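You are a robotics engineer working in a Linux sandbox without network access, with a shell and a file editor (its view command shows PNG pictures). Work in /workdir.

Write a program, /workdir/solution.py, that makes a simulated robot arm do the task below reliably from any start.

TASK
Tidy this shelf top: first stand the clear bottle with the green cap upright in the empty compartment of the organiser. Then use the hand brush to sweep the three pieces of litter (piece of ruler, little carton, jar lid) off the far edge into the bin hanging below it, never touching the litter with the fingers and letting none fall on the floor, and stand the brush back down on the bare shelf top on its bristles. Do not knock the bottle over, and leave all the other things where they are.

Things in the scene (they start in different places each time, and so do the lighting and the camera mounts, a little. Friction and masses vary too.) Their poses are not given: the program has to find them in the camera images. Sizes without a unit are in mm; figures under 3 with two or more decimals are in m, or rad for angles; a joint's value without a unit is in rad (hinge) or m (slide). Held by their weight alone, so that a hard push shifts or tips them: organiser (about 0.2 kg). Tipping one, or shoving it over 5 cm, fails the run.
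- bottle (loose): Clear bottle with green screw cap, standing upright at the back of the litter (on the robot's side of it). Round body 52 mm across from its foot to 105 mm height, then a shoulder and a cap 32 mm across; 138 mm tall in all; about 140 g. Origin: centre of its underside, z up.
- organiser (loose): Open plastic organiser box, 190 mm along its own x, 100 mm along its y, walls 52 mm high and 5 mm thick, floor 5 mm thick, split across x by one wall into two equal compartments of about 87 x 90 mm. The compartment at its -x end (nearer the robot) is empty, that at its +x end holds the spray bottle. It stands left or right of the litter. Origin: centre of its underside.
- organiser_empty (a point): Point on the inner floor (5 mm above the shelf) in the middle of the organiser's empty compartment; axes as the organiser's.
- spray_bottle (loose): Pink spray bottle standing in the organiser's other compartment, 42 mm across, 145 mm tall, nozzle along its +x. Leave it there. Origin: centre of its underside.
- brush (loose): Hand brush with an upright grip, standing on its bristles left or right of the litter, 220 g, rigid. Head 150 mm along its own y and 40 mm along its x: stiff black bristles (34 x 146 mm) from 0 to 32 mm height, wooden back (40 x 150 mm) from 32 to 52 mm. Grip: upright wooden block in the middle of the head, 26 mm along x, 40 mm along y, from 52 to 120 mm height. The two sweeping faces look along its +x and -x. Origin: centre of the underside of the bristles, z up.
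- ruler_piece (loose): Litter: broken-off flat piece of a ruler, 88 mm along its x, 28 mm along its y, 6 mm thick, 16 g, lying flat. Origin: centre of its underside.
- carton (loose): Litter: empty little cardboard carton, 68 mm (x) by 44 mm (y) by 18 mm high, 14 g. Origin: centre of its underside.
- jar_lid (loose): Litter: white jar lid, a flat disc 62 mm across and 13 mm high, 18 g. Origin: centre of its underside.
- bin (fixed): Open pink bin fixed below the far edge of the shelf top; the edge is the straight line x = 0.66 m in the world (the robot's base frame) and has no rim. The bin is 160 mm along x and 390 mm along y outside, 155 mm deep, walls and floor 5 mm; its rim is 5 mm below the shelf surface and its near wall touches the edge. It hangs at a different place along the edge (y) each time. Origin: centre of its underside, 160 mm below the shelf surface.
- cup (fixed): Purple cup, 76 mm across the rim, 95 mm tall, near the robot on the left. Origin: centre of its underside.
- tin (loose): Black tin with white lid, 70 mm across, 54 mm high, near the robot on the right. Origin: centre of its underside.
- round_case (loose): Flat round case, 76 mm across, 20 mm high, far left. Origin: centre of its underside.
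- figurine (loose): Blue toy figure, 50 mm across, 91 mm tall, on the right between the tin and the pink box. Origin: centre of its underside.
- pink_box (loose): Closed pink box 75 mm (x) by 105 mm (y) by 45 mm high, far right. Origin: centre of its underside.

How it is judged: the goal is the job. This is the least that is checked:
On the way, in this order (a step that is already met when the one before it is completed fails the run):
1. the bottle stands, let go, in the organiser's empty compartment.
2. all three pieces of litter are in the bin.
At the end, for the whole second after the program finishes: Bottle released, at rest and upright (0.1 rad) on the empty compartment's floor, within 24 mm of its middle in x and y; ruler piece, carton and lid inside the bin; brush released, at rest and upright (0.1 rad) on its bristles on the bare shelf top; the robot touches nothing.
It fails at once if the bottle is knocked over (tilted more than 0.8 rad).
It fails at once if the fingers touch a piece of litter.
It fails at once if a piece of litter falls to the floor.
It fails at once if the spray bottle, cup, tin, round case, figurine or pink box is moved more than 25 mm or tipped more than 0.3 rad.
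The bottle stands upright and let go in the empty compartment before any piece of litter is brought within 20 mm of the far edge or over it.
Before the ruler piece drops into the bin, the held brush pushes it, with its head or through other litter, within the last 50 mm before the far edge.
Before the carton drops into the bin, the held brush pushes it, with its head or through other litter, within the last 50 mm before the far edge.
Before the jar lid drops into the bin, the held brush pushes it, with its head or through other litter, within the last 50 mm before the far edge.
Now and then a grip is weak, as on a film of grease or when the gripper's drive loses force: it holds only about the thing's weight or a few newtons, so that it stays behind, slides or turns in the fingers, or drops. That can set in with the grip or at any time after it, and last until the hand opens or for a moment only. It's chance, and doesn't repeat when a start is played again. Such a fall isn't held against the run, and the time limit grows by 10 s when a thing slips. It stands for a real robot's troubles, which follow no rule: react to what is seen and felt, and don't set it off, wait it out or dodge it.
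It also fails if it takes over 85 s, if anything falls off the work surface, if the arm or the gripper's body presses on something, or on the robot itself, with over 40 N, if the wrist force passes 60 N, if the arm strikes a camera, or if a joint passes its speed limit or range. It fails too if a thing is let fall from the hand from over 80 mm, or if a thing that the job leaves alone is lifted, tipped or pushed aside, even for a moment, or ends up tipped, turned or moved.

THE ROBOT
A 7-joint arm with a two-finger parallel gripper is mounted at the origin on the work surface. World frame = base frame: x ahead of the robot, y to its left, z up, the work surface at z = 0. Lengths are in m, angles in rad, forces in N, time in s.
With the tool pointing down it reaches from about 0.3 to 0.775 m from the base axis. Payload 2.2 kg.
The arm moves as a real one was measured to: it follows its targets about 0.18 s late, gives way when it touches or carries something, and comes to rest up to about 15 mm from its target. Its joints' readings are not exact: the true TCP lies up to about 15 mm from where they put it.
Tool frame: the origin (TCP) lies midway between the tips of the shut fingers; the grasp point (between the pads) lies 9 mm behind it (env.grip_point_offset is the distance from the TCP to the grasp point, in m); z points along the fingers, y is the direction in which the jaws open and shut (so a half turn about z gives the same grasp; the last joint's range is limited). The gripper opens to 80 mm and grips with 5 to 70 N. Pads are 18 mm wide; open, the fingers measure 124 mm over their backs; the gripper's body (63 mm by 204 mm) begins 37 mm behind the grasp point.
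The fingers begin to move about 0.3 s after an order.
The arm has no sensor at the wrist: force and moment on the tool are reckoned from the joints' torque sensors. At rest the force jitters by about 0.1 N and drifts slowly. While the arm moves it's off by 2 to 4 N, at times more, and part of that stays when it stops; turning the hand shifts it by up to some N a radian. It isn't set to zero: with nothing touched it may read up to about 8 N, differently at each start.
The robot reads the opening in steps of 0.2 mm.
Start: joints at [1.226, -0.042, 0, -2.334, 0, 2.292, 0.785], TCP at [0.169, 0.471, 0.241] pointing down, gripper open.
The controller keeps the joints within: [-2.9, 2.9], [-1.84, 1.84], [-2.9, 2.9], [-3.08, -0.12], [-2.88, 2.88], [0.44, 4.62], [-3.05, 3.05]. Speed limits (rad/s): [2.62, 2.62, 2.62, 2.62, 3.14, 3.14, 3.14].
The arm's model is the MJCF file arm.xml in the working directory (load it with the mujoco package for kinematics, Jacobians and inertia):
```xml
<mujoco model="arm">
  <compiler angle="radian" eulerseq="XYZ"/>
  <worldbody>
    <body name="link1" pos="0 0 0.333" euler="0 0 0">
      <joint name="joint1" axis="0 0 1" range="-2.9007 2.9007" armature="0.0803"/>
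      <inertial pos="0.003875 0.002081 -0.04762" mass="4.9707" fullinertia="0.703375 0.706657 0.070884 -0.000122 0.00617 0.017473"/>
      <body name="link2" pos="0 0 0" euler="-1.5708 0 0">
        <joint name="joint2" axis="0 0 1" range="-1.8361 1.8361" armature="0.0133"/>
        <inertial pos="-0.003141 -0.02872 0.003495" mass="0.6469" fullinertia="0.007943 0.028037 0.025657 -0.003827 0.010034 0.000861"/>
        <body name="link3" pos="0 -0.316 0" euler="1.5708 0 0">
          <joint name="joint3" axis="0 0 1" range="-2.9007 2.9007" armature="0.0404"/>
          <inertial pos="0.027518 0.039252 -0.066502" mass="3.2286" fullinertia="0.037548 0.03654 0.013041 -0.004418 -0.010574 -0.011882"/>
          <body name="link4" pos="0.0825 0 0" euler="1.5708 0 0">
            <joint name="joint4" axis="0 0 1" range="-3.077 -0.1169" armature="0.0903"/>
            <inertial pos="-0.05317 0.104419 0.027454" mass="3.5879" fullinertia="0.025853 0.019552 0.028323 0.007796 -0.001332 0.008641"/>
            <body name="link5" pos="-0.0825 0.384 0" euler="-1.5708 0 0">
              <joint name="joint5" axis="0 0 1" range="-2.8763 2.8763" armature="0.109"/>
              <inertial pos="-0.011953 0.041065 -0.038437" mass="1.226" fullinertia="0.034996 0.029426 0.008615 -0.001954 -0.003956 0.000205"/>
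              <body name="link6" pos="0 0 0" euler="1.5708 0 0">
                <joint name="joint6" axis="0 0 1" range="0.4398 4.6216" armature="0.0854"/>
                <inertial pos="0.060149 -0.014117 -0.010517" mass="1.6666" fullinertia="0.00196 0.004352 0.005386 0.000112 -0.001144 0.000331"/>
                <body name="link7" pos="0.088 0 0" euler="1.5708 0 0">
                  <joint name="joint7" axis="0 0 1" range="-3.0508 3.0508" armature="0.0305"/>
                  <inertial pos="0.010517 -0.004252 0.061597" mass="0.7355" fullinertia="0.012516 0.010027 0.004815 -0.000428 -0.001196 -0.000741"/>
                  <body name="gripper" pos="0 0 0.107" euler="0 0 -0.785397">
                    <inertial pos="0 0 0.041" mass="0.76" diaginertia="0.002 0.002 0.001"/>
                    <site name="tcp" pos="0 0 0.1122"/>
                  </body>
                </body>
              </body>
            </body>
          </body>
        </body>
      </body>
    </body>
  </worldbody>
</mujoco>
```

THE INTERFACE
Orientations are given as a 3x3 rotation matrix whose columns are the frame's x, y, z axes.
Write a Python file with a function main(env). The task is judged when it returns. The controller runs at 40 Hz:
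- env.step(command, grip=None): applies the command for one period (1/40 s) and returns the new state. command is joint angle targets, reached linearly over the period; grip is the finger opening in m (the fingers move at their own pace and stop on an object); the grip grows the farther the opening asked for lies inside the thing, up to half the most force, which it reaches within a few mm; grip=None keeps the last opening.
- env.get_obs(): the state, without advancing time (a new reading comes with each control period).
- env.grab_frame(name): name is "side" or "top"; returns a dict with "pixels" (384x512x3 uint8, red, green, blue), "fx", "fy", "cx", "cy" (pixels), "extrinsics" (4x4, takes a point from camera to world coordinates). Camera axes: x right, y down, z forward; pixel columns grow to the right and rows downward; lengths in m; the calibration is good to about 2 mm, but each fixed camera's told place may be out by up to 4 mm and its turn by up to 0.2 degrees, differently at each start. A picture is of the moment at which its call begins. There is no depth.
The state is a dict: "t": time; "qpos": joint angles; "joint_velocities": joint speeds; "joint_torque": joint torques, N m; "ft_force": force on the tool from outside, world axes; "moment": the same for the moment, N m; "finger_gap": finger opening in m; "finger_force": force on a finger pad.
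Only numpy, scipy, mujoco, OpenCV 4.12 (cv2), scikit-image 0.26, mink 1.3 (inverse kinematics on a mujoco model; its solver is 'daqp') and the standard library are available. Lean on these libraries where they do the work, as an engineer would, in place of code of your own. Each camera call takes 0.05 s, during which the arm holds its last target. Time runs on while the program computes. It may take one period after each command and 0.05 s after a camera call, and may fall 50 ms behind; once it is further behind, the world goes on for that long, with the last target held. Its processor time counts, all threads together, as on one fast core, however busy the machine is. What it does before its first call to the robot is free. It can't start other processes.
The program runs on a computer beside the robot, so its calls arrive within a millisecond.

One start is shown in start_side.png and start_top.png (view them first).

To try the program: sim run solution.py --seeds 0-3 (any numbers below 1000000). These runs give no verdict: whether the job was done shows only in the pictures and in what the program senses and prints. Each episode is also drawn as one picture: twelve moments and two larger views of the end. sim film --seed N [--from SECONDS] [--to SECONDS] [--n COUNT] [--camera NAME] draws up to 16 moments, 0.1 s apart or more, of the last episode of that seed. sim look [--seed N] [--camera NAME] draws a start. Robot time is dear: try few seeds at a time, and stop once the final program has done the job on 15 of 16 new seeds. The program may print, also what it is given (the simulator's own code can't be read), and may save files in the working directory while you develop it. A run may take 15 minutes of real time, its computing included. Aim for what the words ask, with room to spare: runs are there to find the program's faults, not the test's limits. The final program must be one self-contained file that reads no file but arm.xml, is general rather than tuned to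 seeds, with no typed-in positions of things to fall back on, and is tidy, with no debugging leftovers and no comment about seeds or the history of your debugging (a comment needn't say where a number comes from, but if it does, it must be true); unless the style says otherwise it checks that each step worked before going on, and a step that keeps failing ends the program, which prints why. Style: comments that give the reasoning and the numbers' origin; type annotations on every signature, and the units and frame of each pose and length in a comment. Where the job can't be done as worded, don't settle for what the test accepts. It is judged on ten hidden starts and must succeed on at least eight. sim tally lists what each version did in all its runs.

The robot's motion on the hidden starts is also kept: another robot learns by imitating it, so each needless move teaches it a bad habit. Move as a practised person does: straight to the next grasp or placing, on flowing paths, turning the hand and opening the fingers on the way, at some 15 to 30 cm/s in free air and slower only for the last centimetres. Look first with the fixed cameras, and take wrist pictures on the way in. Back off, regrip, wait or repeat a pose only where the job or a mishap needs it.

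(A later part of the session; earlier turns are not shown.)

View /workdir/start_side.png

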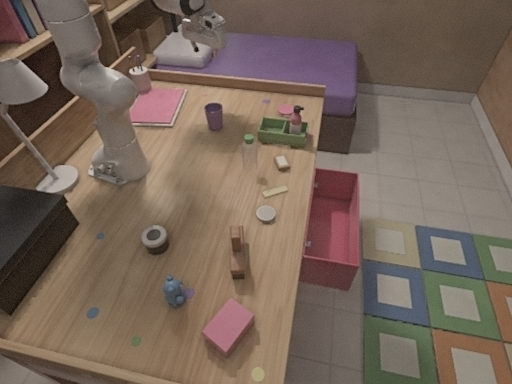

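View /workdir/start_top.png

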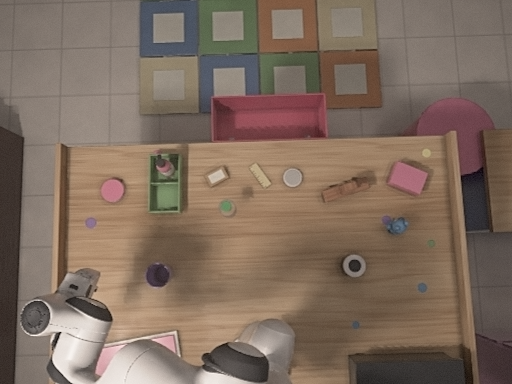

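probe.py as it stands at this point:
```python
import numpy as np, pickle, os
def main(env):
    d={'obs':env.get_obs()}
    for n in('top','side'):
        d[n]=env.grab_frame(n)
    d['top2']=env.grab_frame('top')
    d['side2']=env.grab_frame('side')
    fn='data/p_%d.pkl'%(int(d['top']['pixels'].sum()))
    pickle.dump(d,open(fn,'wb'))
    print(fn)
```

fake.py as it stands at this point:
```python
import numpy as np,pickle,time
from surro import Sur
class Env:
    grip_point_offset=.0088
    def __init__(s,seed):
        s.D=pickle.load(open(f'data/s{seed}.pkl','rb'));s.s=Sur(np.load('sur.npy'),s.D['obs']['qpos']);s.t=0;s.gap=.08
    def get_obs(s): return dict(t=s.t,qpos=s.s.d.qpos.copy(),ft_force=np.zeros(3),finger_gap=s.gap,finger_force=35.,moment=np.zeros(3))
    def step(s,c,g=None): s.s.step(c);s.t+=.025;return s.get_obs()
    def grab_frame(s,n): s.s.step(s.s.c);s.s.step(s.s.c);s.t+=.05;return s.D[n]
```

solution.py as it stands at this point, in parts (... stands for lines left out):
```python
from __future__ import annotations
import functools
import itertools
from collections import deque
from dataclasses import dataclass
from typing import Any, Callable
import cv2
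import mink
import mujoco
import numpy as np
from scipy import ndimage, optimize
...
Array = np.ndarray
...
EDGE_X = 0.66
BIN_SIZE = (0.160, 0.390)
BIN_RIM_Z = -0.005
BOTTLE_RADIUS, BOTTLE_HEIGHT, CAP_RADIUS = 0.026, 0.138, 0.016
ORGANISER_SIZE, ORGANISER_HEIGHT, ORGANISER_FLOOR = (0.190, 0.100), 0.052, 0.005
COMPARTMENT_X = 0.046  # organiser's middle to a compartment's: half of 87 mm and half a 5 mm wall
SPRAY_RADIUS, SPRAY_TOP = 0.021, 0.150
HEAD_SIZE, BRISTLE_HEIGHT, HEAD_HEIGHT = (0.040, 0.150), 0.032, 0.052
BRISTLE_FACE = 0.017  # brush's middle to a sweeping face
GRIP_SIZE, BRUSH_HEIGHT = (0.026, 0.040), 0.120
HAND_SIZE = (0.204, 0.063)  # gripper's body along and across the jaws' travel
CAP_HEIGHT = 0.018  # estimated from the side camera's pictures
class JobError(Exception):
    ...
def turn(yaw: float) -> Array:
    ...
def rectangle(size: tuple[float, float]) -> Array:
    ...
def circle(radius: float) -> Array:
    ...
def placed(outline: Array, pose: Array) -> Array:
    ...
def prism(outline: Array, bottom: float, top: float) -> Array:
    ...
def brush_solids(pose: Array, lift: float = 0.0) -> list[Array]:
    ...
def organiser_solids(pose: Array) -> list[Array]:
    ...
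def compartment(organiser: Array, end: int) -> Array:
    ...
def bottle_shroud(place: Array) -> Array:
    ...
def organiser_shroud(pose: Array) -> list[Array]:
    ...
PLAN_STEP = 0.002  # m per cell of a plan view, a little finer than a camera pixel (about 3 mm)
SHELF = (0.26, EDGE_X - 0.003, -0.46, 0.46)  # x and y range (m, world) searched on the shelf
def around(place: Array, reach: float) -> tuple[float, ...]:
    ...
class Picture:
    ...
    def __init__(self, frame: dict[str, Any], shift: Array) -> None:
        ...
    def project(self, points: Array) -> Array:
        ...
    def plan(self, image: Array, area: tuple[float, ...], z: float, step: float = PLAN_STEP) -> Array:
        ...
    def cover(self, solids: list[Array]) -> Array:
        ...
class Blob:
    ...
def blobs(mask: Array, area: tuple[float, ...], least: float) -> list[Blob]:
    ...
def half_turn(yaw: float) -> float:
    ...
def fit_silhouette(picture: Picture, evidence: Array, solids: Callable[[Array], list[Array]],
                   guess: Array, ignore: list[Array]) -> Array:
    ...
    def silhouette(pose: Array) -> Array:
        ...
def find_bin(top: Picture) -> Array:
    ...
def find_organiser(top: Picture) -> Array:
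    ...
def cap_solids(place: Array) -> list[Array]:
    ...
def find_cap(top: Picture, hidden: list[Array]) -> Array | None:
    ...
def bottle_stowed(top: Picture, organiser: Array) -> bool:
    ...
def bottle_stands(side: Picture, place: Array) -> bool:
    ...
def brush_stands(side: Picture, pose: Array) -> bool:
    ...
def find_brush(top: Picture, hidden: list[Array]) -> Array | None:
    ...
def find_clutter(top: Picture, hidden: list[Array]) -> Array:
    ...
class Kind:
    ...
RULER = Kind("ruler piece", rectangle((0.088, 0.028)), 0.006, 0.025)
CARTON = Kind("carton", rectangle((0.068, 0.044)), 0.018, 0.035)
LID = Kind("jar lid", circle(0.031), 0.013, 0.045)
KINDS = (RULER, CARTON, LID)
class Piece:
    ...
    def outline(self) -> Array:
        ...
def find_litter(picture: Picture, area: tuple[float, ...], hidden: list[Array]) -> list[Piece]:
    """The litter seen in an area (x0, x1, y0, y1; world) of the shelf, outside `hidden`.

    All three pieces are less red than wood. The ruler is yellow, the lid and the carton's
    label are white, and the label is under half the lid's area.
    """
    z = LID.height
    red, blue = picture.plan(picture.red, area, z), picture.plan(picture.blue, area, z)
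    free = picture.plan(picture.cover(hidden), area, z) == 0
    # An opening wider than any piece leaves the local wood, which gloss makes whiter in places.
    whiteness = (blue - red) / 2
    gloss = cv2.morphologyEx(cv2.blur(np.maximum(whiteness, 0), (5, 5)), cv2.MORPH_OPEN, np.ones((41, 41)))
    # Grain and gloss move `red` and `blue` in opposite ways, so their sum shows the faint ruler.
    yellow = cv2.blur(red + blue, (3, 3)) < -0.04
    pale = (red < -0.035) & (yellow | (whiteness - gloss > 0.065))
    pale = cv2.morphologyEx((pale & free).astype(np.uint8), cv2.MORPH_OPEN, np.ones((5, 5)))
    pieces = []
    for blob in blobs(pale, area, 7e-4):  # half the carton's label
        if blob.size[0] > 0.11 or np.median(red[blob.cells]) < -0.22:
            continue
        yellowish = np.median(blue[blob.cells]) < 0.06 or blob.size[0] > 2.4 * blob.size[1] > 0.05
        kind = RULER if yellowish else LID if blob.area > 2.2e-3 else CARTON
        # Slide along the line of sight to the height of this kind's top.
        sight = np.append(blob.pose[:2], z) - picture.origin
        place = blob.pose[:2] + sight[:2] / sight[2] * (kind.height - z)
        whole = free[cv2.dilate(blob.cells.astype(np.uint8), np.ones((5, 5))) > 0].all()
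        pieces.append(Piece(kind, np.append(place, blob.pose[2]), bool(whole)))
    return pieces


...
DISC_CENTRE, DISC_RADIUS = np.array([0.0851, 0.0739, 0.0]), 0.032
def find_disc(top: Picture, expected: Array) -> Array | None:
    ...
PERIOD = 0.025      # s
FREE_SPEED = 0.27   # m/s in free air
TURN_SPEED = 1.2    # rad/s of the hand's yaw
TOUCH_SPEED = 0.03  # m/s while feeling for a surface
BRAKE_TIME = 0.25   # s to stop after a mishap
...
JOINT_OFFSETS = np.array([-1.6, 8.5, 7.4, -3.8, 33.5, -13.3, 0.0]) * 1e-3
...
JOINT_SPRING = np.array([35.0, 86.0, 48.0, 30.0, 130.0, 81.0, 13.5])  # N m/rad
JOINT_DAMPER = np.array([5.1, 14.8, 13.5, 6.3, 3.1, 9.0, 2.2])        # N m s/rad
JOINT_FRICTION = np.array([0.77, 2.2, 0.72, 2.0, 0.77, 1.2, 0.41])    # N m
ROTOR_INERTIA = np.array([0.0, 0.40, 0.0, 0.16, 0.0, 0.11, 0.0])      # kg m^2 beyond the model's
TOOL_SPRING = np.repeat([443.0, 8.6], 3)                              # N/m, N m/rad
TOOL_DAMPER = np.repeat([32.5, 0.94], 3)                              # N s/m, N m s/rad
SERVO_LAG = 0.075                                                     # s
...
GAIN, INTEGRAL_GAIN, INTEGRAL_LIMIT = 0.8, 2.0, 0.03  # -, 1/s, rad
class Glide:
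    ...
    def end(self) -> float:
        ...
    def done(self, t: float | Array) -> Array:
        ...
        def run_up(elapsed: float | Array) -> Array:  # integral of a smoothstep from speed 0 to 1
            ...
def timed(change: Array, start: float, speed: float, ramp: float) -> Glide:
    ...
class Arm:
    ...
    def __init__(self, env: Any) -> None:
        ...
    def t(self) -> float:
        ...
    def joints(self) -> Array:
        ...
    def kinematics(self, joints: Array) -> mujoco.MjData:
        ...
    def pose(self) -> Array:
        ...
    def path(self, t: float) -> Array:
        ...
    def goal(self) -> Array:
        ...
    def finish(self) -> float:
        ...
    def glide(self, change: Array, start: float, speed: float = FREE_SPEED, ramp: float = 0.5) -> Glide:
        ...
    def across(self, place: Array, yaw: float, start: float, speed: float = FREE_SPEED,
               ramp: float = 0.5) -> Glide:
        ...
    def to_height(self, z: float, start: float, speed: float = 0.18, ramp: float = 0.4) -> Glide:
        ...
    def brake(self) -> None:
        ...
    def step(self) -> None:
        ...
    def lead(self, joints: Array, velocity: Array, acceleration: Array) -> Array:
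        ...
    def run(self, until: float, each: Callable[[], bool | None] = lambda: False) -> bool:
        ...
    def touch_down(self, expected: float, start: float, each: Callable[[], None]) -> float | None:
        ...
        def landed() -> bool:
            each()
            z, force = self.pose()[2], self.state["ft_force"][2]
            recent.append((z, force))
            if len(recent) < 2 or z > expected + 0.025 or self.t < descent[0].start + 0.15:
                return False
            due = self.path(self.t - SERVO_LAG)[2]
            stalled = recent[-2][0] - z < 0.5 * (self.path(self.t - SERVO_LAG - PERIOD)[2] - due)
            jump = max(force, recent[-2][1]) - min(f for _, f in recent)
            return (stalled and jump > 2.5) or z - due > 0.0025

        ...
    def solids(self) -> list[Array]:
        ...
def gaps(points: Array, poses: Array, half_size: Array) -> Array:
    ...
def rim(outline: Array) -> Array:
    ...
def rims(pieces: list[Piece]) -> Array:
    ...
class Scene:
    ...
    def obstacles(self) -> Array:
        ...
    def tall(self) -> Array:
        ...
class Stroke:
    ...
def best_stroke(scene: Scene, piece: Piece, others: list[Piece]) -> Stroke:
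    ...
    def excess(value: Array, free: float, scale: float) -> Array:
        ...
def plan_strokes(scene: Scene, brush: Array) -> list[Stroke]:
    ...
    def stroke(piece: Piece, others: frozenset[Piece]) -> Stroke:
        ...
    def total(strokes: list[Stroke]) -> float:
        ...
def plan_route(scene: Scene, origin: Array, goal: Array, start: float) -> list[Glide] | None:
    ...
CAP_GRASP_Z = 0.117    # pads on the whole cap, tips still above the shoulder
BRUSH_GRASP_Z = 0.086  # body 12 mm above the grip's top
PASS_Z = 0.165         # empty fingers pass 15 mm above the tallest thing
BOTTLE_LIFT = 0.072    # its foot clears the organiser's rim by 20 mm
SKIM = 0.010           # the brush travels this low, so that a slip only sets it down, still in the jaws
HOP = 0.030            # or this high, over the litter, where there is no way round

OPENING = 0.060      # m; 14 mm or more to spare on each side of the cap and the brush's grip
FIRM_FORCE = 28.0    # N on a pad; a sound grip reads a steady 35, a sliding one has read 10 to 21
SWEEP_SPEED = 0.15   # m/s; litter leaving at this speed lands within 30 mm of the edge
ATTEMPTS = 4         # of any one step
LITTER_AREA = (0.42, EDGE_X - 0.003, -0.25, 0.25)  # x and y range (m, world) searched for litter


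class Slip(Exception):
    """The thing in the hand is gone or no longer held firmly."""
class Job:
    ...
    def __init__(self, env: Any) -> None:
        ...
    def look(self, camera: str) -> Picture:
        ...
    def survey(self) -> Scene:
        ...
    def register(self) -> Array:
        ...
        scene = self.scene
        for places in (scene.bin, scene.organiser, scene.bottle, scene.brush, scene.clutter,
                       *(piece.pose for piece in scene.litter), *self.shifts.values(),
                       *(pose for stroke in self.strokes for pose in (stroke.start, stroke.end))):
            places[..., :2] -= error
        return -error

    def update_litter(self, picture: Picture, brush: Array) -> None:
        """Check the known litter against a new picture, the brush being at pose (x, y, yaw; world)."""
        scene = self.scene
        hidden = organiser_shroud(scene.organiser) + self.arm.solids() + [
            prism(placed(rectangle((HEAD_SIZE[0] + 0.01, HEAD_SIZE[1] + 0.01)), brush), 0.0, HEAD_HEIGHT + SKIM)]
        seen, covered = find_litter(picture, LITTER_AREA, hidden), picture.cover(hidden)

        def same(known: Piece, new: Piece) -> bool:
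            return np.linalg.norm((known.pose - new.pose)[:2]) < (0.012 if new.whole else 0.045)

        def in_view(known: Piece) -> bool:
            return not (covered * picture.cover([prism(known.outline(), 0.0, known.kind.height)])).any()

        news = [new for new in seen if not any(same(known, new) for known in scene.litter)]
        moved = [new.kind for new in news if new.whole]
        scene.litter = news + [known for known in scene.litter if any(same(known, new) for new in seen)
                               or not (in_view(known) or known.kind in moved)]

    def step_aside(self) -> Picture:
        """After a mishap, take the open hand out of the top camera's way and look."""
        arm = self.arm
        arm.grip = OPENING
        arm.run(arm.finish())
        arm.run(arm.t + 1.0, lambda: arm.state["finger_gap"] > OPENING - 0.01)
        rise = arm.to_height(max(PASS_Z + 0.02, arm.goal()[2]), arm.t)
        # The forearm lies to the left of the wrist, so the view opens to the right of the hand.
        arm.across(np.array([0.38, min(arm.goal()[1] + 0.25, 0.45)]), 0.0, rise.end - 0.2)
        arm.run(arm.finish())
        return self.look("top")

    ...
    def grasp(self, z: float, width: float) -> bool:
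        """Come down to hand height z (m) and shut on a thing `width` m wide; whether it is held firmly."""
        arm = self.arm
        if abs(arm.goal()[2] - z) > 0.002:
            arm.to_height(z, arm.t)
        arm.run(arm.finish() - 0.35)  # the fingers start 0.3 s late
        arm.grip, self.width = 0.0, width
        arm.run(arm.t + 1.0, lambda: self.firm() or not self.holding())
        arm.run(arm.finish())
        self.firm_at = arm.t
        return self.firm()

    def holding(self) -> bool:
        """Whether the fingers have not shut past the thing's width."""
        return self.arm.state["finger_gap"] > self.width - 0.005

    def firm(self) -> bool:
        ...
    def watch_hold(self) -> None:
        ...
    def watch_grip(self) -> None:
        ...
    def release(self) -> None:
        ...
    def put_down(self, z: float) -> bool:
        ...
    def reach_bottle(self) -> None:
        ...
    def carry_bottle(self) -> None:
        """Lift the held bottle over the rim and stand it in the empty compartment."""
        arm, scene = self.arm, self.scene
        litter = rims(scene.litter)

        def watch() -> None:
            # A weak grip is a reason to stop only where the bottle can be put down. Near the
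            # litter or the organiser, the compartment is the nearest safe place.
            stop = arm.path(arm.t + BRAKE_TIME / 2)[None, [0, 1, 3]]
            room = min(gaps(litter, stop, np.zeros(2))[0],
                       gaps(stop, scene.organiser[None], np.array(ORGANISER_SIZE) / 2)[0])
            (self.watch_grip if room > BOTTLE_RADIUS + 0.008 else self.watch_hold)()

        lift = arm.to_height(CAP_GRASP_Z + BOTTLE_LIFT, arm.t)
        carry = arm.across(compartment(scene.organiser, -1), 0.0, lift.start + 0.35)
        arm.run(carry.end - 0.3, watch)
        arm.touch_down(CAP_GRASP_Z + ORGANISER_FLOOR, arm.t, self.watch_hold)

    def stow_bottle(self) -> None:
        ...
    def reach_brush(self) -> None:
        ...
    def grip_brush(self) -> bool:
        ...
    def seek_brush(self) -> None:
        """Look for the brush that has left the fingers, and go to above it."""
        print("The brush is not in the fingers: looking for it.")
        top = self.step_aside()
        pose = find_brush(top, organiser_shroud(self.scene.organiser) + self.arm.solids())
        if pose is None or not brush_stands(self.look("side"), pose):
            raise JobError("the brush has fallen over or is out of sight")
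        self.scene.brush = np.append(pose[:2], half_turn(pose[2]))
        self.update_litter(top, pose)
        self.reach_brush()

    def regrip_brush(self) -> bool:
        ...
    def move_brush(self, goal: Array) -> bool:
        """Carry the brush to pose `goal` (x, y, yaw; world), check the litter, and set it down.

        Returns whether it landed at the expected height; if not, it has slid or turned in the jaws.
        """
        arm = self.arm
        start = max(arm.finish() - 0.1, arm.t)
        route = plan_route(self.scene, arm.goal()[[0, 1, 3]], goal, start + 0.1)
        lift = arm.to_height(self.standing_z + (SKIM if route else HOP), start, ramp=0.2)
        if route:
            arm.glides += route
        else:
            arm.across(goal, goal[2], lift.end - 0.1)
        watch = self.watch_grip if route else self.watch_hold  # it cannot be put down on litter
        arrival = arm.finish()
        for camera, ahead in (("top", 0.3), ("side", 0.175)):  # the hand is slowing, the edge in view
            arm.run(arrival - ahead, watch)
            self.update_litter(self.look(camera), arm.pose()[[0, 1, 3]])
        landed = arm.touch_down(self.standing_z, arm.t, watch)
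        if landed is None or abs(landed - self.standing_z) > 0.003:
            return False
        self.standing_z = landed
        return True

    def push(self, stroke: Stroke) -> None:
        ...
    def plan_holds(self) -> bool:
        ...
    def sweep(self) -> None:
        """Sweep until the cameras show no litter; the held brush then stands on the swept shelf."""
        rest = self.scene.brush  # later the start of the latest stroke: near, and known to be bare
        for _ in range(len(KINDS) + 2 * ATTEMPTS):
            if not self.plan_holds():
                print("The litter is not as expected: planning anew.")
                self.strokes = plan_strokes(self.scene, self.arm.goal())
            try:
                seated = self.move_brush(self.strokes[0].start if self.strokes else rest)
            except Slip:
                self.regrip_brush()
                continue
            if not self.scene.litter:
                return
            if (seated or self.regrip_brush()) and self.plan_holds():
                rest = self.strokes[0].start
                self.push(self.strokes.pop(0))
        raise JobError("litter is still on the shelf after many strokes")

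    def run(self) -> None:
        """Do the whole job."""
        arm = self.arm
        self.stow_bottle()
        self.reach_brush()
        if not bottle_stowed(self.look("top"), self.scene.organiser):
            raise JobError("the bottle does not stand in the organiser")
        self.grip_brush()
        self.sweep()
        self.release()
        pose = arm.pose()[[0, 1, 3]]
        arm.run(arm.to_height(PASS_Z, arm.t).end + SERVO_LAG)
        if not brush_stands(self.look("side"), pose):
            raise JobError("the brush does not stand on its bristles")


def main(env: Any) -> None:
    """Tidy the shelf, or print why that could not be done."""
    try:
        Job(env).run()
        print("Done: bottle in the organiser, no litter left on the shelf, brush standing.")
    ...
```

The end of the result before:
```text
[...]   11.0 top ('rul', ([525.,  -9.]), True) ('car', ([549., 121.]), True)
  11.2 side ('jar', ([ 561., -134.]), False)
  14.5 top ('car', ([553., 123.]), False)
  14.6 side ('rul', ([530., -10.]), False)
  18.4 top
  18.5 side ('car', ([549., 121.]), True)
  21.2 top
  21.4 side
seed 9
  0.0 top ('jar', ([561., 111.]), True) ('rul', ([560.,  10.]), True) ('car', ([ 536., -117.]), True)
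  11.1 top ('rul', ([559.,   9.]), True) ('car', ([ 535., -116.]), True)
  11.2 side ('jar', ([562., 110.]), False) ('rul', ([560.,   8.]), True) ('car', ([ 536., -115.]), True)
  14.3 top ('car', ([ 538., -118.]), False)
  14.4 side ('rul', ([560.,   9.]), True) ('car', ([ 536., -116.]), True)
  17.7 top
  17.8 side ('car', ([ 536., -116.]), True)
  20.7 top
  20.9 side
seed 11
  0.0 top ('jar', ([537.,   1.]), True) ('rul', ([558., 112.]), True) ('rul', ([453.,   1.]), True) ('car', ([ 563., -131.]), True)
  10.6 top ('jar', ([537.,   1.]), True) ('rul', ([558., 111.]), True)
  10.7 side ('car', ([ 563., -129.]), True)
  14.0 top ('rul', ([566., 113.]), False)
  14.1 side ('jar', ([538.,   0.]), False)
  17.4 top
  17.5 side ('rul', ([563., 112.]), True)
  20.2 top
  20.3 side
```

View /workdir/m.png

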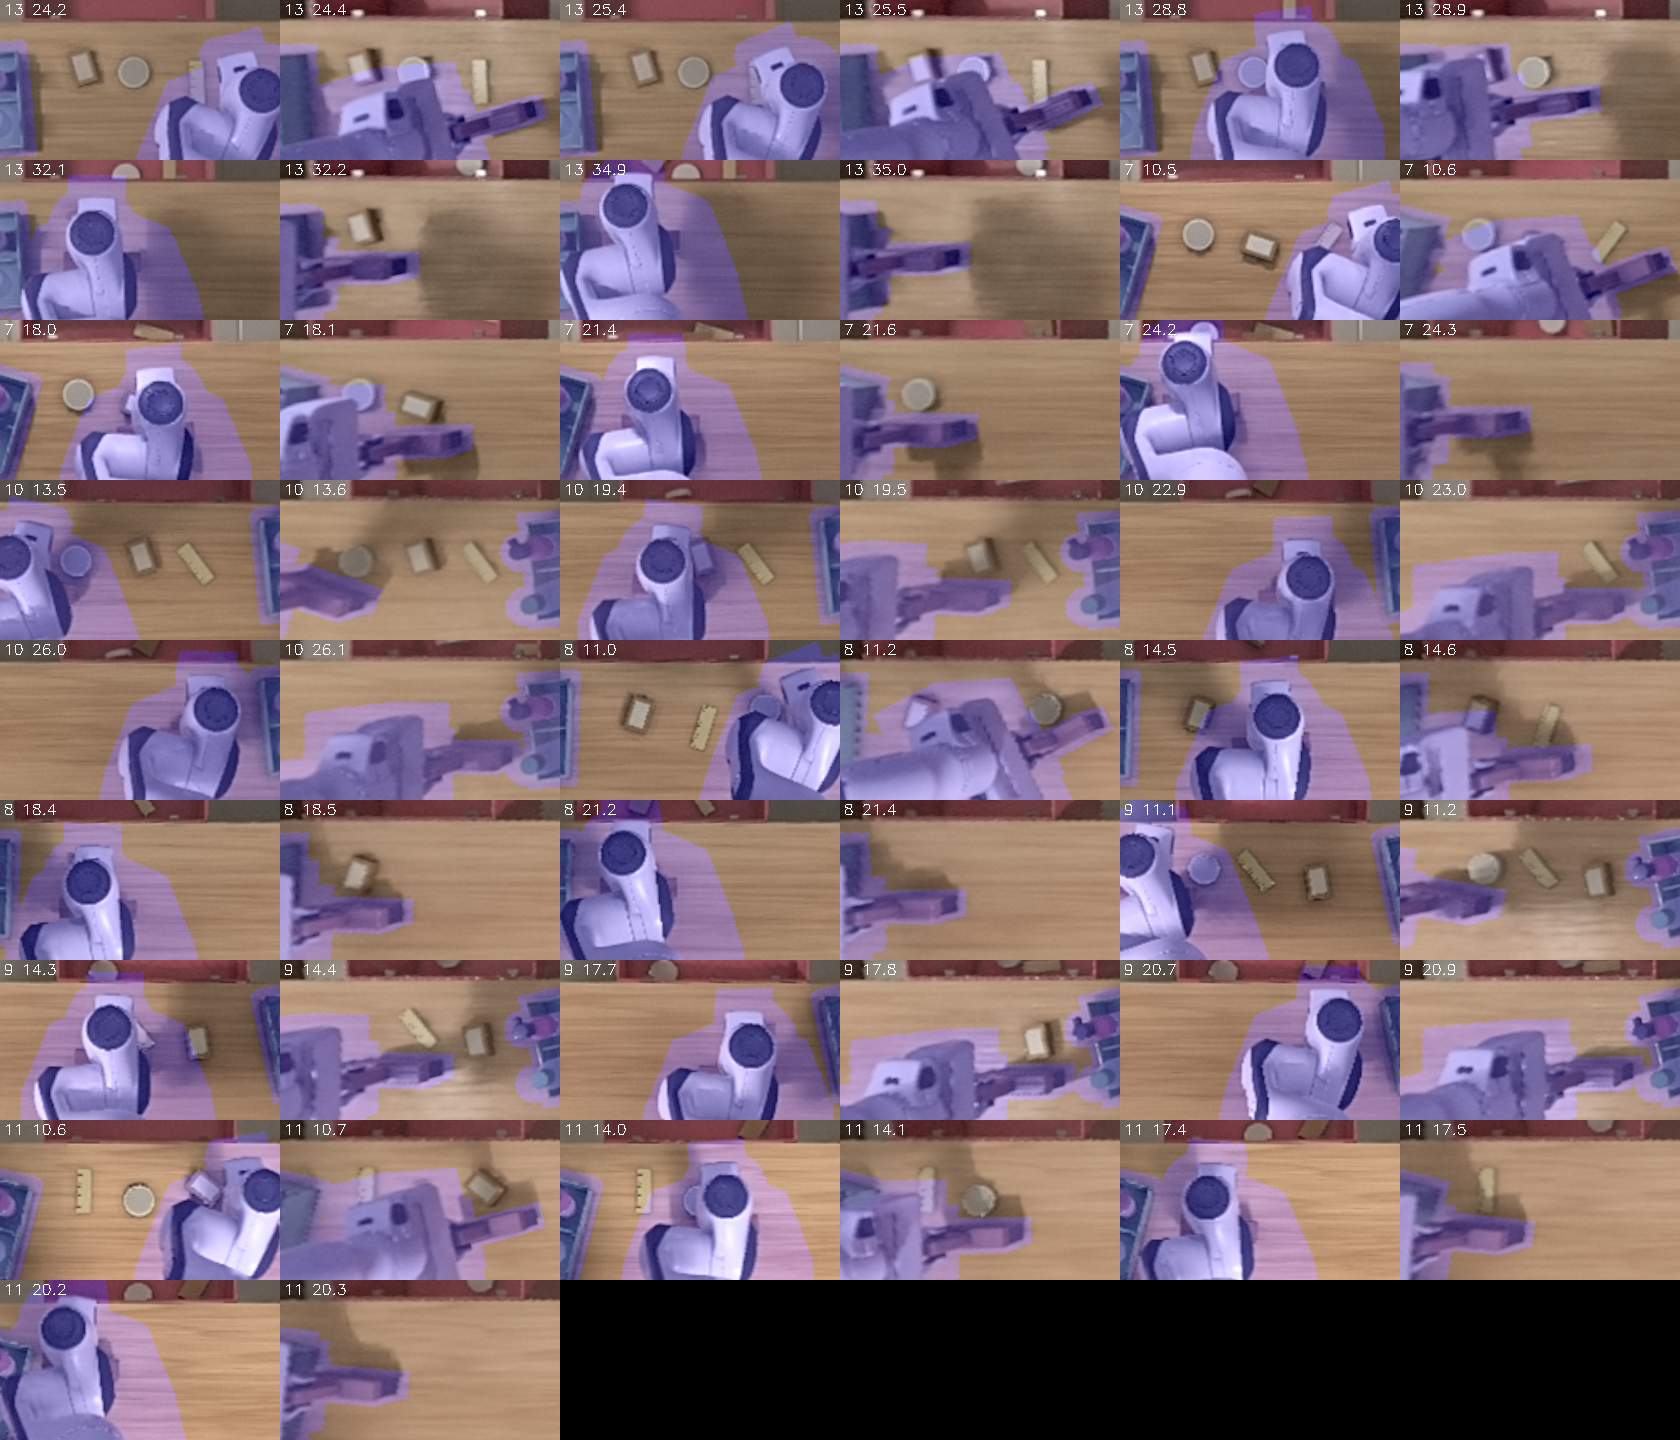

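```bash
cd /workdir; python - <<'E'
def rep(s,a,b):
    assert a in s,a
    return s.replace(a,b)
s=open('p1.py').read()
s=rep(s,'''        yellowish = np.median(blue[blob.cells]) < 0.06 or blob.size[0] > 2.4 * blob.size[1] > 0.05
        kind = RULER if yellowish else''','''        ruler = np.median(blue[blob.cells]) < 0.06 or blob.size[0] > 0.072  # glare can whiten it
        kind = RULER if ruler else''')
open('p1.py','w').write(s)
s=open('p2.py').read()
s=rep(s,'''            if len(recent) < 2 or z > expected + 0.025 or self.t < descent[0].start + 0.15:
                return False
            due = self.path(self.t - SERVO_LAG)[2]
''','''            due = self.path(self.t - SERVO_LAG)[2]
            if len(recent) < 2 or z > expected + 0.025 or self.t < descent[0].start + 0.15:
                return z - due > 0.005  # too early for a landing, but it may have struck something
''')
open('p2.py','w').write(s)
s=open('p3.py').read()
s=rep(s,'''    def update_litter(self, picture: Picture, brush: Array) -> None:
        """Check the known litter against a new picture, the brush being at pose (x, y, yaw; world)."""
        scene = self.scene
''','''    def update_litter(self, camera: str, brush: Array) -> None:
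        """Check the known litter against a new picture, the brush being at pose (x, y, yaw; world)."""
        scene, picture = self.scene, self.look(camera)
''')
s=rep(s,'''        def in_view(known: Piece) -> bool:
            return not (covered * picture.cover([prism(known.outline(), 0.0, known.kind.height)])).any()
''','''        def in_view(known: Piece) -> bool:  # the side view is too glossy to prove an absence
            return camera == "top" and not (covered * picture.cover([prism(known.outline(), 0.0, 0.0)])).any()
''')
s=rep(s,"self.update_litter(top, pose)",'self.update_litter("top", pose)')
s=rep(s,"self.update_litter(self.look(camera), arm","self.update_litter(camera, arm")
s=rep(s,'''        arm.run(arm.finish())
        arm.run(arm.t + 1.0, lambda: arm.state["finger_gap"] > OPENING - 0.01)
        rise = arm.to_height(max(PASS_Z + 0.02, arm.goal()[2]), arm.t)
''','''        rise = arm.to_height(max(PASS_Z + 0.02, arm.goal()[2]), arm.t, ramp=BRAKE_TIME)
''')
s=rep(s,"0.0, rise.end - 0.2)","0.0, rise.end - 0.15)")
s=rep(s,'''        arm.run(arm.t + 1.0, lambda: self.firm() or not self.holding())''','''        arm.run(arm.t + 1.0, lambda: self.firm() or arm.state["finger_gap"] < width - WIDTH_TOLERANCE)''')
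s=rep(s,'''        """Whether the fingers have not shut past the thing's width."""
        return self.arm.state["finger_gap"] > self.width - 0.005''','''        """Whether the fingers are as far apart as the thing is wide."""
        return abs(self.arm.state["finger_gap"] - self.width) < WIDTH_TOLERANCE''')
s=rep(s,"SWEEP_SPEED =","WIDTH_TOLERANCE = 0.004  # m; a sound grip reads within 1 mm of the thing's width\nSWEEP_SPEED =")
s=rep(s,'''        arm.touch_down(CAP_GRASP_Z + ORGANISER_FLOOR, arm.t, self.watch_hold)
''','''        landed = arm.touch_down(CAP_GRASP_Z + ORGANISER_FLOOR, arm.t, self.watch_hold)
        if landed is not None and landed > CAP_GRASP_Z + ORGANISER_HEIGHT - 0.01:
            print("The bottle hangs askew and has met the rim: taking it back.")
            rise = arm.to_height(landed + 0.015, arm.t, ramp=0.25)
            arm.run(arm.across(scene.bottle, 0.0, rise.end - 0.2).end, self.watch_hold)
            raise Slip
''')
a=s.index("        rest = self.scene.brush  #");b=s.index("def main(")
s=s[:a]+'''        rest = self.scene.brush  # later the start of the latest stroke: near, and known to be bare
        for moves in itertools.count():
            if not self.plan_holds():
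                print("The litter is not as expected: planning anew.")
                self.strokes = plan_strokes(self.scene, self.arm.goal())
            try:
                seated = self.move_brush(self.strokes[0].start if self.strokes else rest)
                if not self.scene.litter:
                    return
                ready = seated or self.regrip_brush()
            except Slip:
                self.regrip_brush()
                ready = False
            if moves >= len(KINDS) + 2 * ATTEMPTS:
                raise JobError("the litter is still not swept after many tries")
            if ready and self.plan_holds():
                rest = self.strokes[0].start
                self.push(self.strokes.pop(0))

    def run(self) -> None:
        """Do the whole job."""
        arm = self.arm
        self.stow_bottle()
        self.reach_brush()
        if not bottle_stowed(self.look("top"), self.scene.organiser):
            raise JobError("the bottle does not stand in the organiser")
        self.grip_brush()
        try:
            self.sweep()
        finally:  # the sweep also gives up only with the brush standing, so it can always be let go
            self.release()
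            pose = arm.pose()[[0, 1, 3]]
            arm.run(arm.to_height(max(PASS_Z, arm.goal()[2]), arm.t).end + SERVO_LAG)
        if not brush_stands(self.look("side"), pose):
            raise JobError("the brush does not stand on its bristles")


'''+s[b:]
open('p3.py','w').write(s)
E
cat p1.py p2.py p3.py > solution.py
sim run probe.py --seeds 24-63 > probe.log; python - <<'E'
import re,os
t=open('probe.log').read()
for s,f in re.findall(r'seed (\d+):.*?(data/p_\d+.pkl)',t,re.S): os.rename(f,'data/s%s.pkl'%s)
E
cat > tall.py <<'E'
from solution import *
import fake
np.set_printoptions(precision=0,suppress=True,linewidth=220)
ims=[]
for s in range(64):
    e=fake.Env(s)
    try:j=Job(e)
    except JobError as x:print(s,'ERR',x);continue
    sc=j.scene;S=j.look('side');T=j.look('top');hid=organiser_shroud(sc.organiser)+[bottle_shroud(sc.bottle)]
    L=find_litter(S,LITTER_AREA,hid);bad=[(p.kind.name,p.pose*1e3,p.whole) for p in L if not any(p.kind is q.kind and np.linalg.norm((p.pose-q.pose)[:2])<.008 for q in sc.litter)]
    o=sc.brush;hop=0;dr=[]
    if bad or len(L)!=3 or bottle_stowed(T,sc.organiser) or not bottle_stands(S,sc.bottle) or not brush_stands(S,sc.brush):print(s,'side',len(L),bad,bottle_stowed(T,sc.organiser),bottle_stands(S,sc.bottle),brush_stands(S,sc.brush))
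    im=cv2.resize(e.D['top']['pixels'],None,fx=2,fy=2,interpolation=cv2.INTER_CUBIC)
    for so in organiser_solids(sc.organiser)+cap_solids(sc.bottle)+brush_solids(sc.brush)+[prism(p.outline(),0,p.kind.height) for p in sc.litter]:
        cv2.polylines(im,[cv2.convexHull((T.project(so)*2+.5).round().astype('i4'))],True,(0,0,255))
    u=(T.project(np.array([.53,0,0]))*2).astype(int);im=im[u[1]-85:u[1]+85,u[0]-260:u[0]+260].copy();cv2.putText(im,str(s),(3,14),0,.5,(255,255,255));ims.append(im)
    for k in j.strokes:
        hop+=plan_route(sc,o,k.start,0) is None;sc.litter.remove(k.piece);o=k.end
        dr.append((k.piece.kind.name[:3],round(k.cost,1),round(k.start[2].item(),2),round(1e3*(k.piece.pose[1]+(.66-k.piece.pose[0])*np.tan(k.start[2])-sc.bin[1]))))
    if hop or max(d[1] for d in dr)>1.4:print(s,'hop',hop,dr)
ims=ims[24:];ims+=[ims[0]*0]*(-len(ims)%4)
cv2.imwrite('m.png',np.vstack([np.hstack(ims[i:i+4]) for i in range(0,len(ims),4)])[...,::-1])
E
python tall.py
```

View /workdir/m.png

```text
8 hop 1 [('jar', 2.0, 0.55, -128), ('rul', 0.0, 0.0, -66), ('car', 0.0, 0.0, 64)]
17 hop 0 [('car', 0.0, 0.0, -79), ('jar', 0.0, 0.0, 52), ('rul', 1.5, -0.45, 118)]
19 hop 0 [('rul', 2.0, 0.4, -130), ('car', 0.0, 0.0, -51), ('jar', 0.0, 0.0, 73)]
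24 side 2 [] False True True
32 side 2 [('carton', array([ 550., -110., 2942.]), False)] False True True
34 side 3 [('ruler piece', array([  530.,  -130., -2965.]), False)] False True True
37 side 2 [] False True True
40 side 3 [('ruler piece', array([  558.,    -4., -3002.]), True)] False True True
43 hop 0 [('car', 2.0, -0.35, 128), ('rul', 0.3, -0.1, 38), ('jar', 0.0, 0.0, -54)]
46 hop 0 [('jar', 1.8, -0.4, 125), ('car', 0.0, -0.05, 47), ('rul', 0.0, 0.0, -61)]
56 hop 0 [('car', 2.0, -0.6, 123), ('jar', 0.0, 0.0, 67), ('rul', 0.0, 0.0, -59)]
60 hop 1 [('jar', 0.0, 0.0, 68), ('rul', 0.3, -0.6, 103), ('car', 0.0, 0.0, -64)]
63 hop 0 [('jar', 2.2, 0.35, -128), ('car', 0.0, 0.0, -69), ('rul', 0.0, 0.0, 72)]
```

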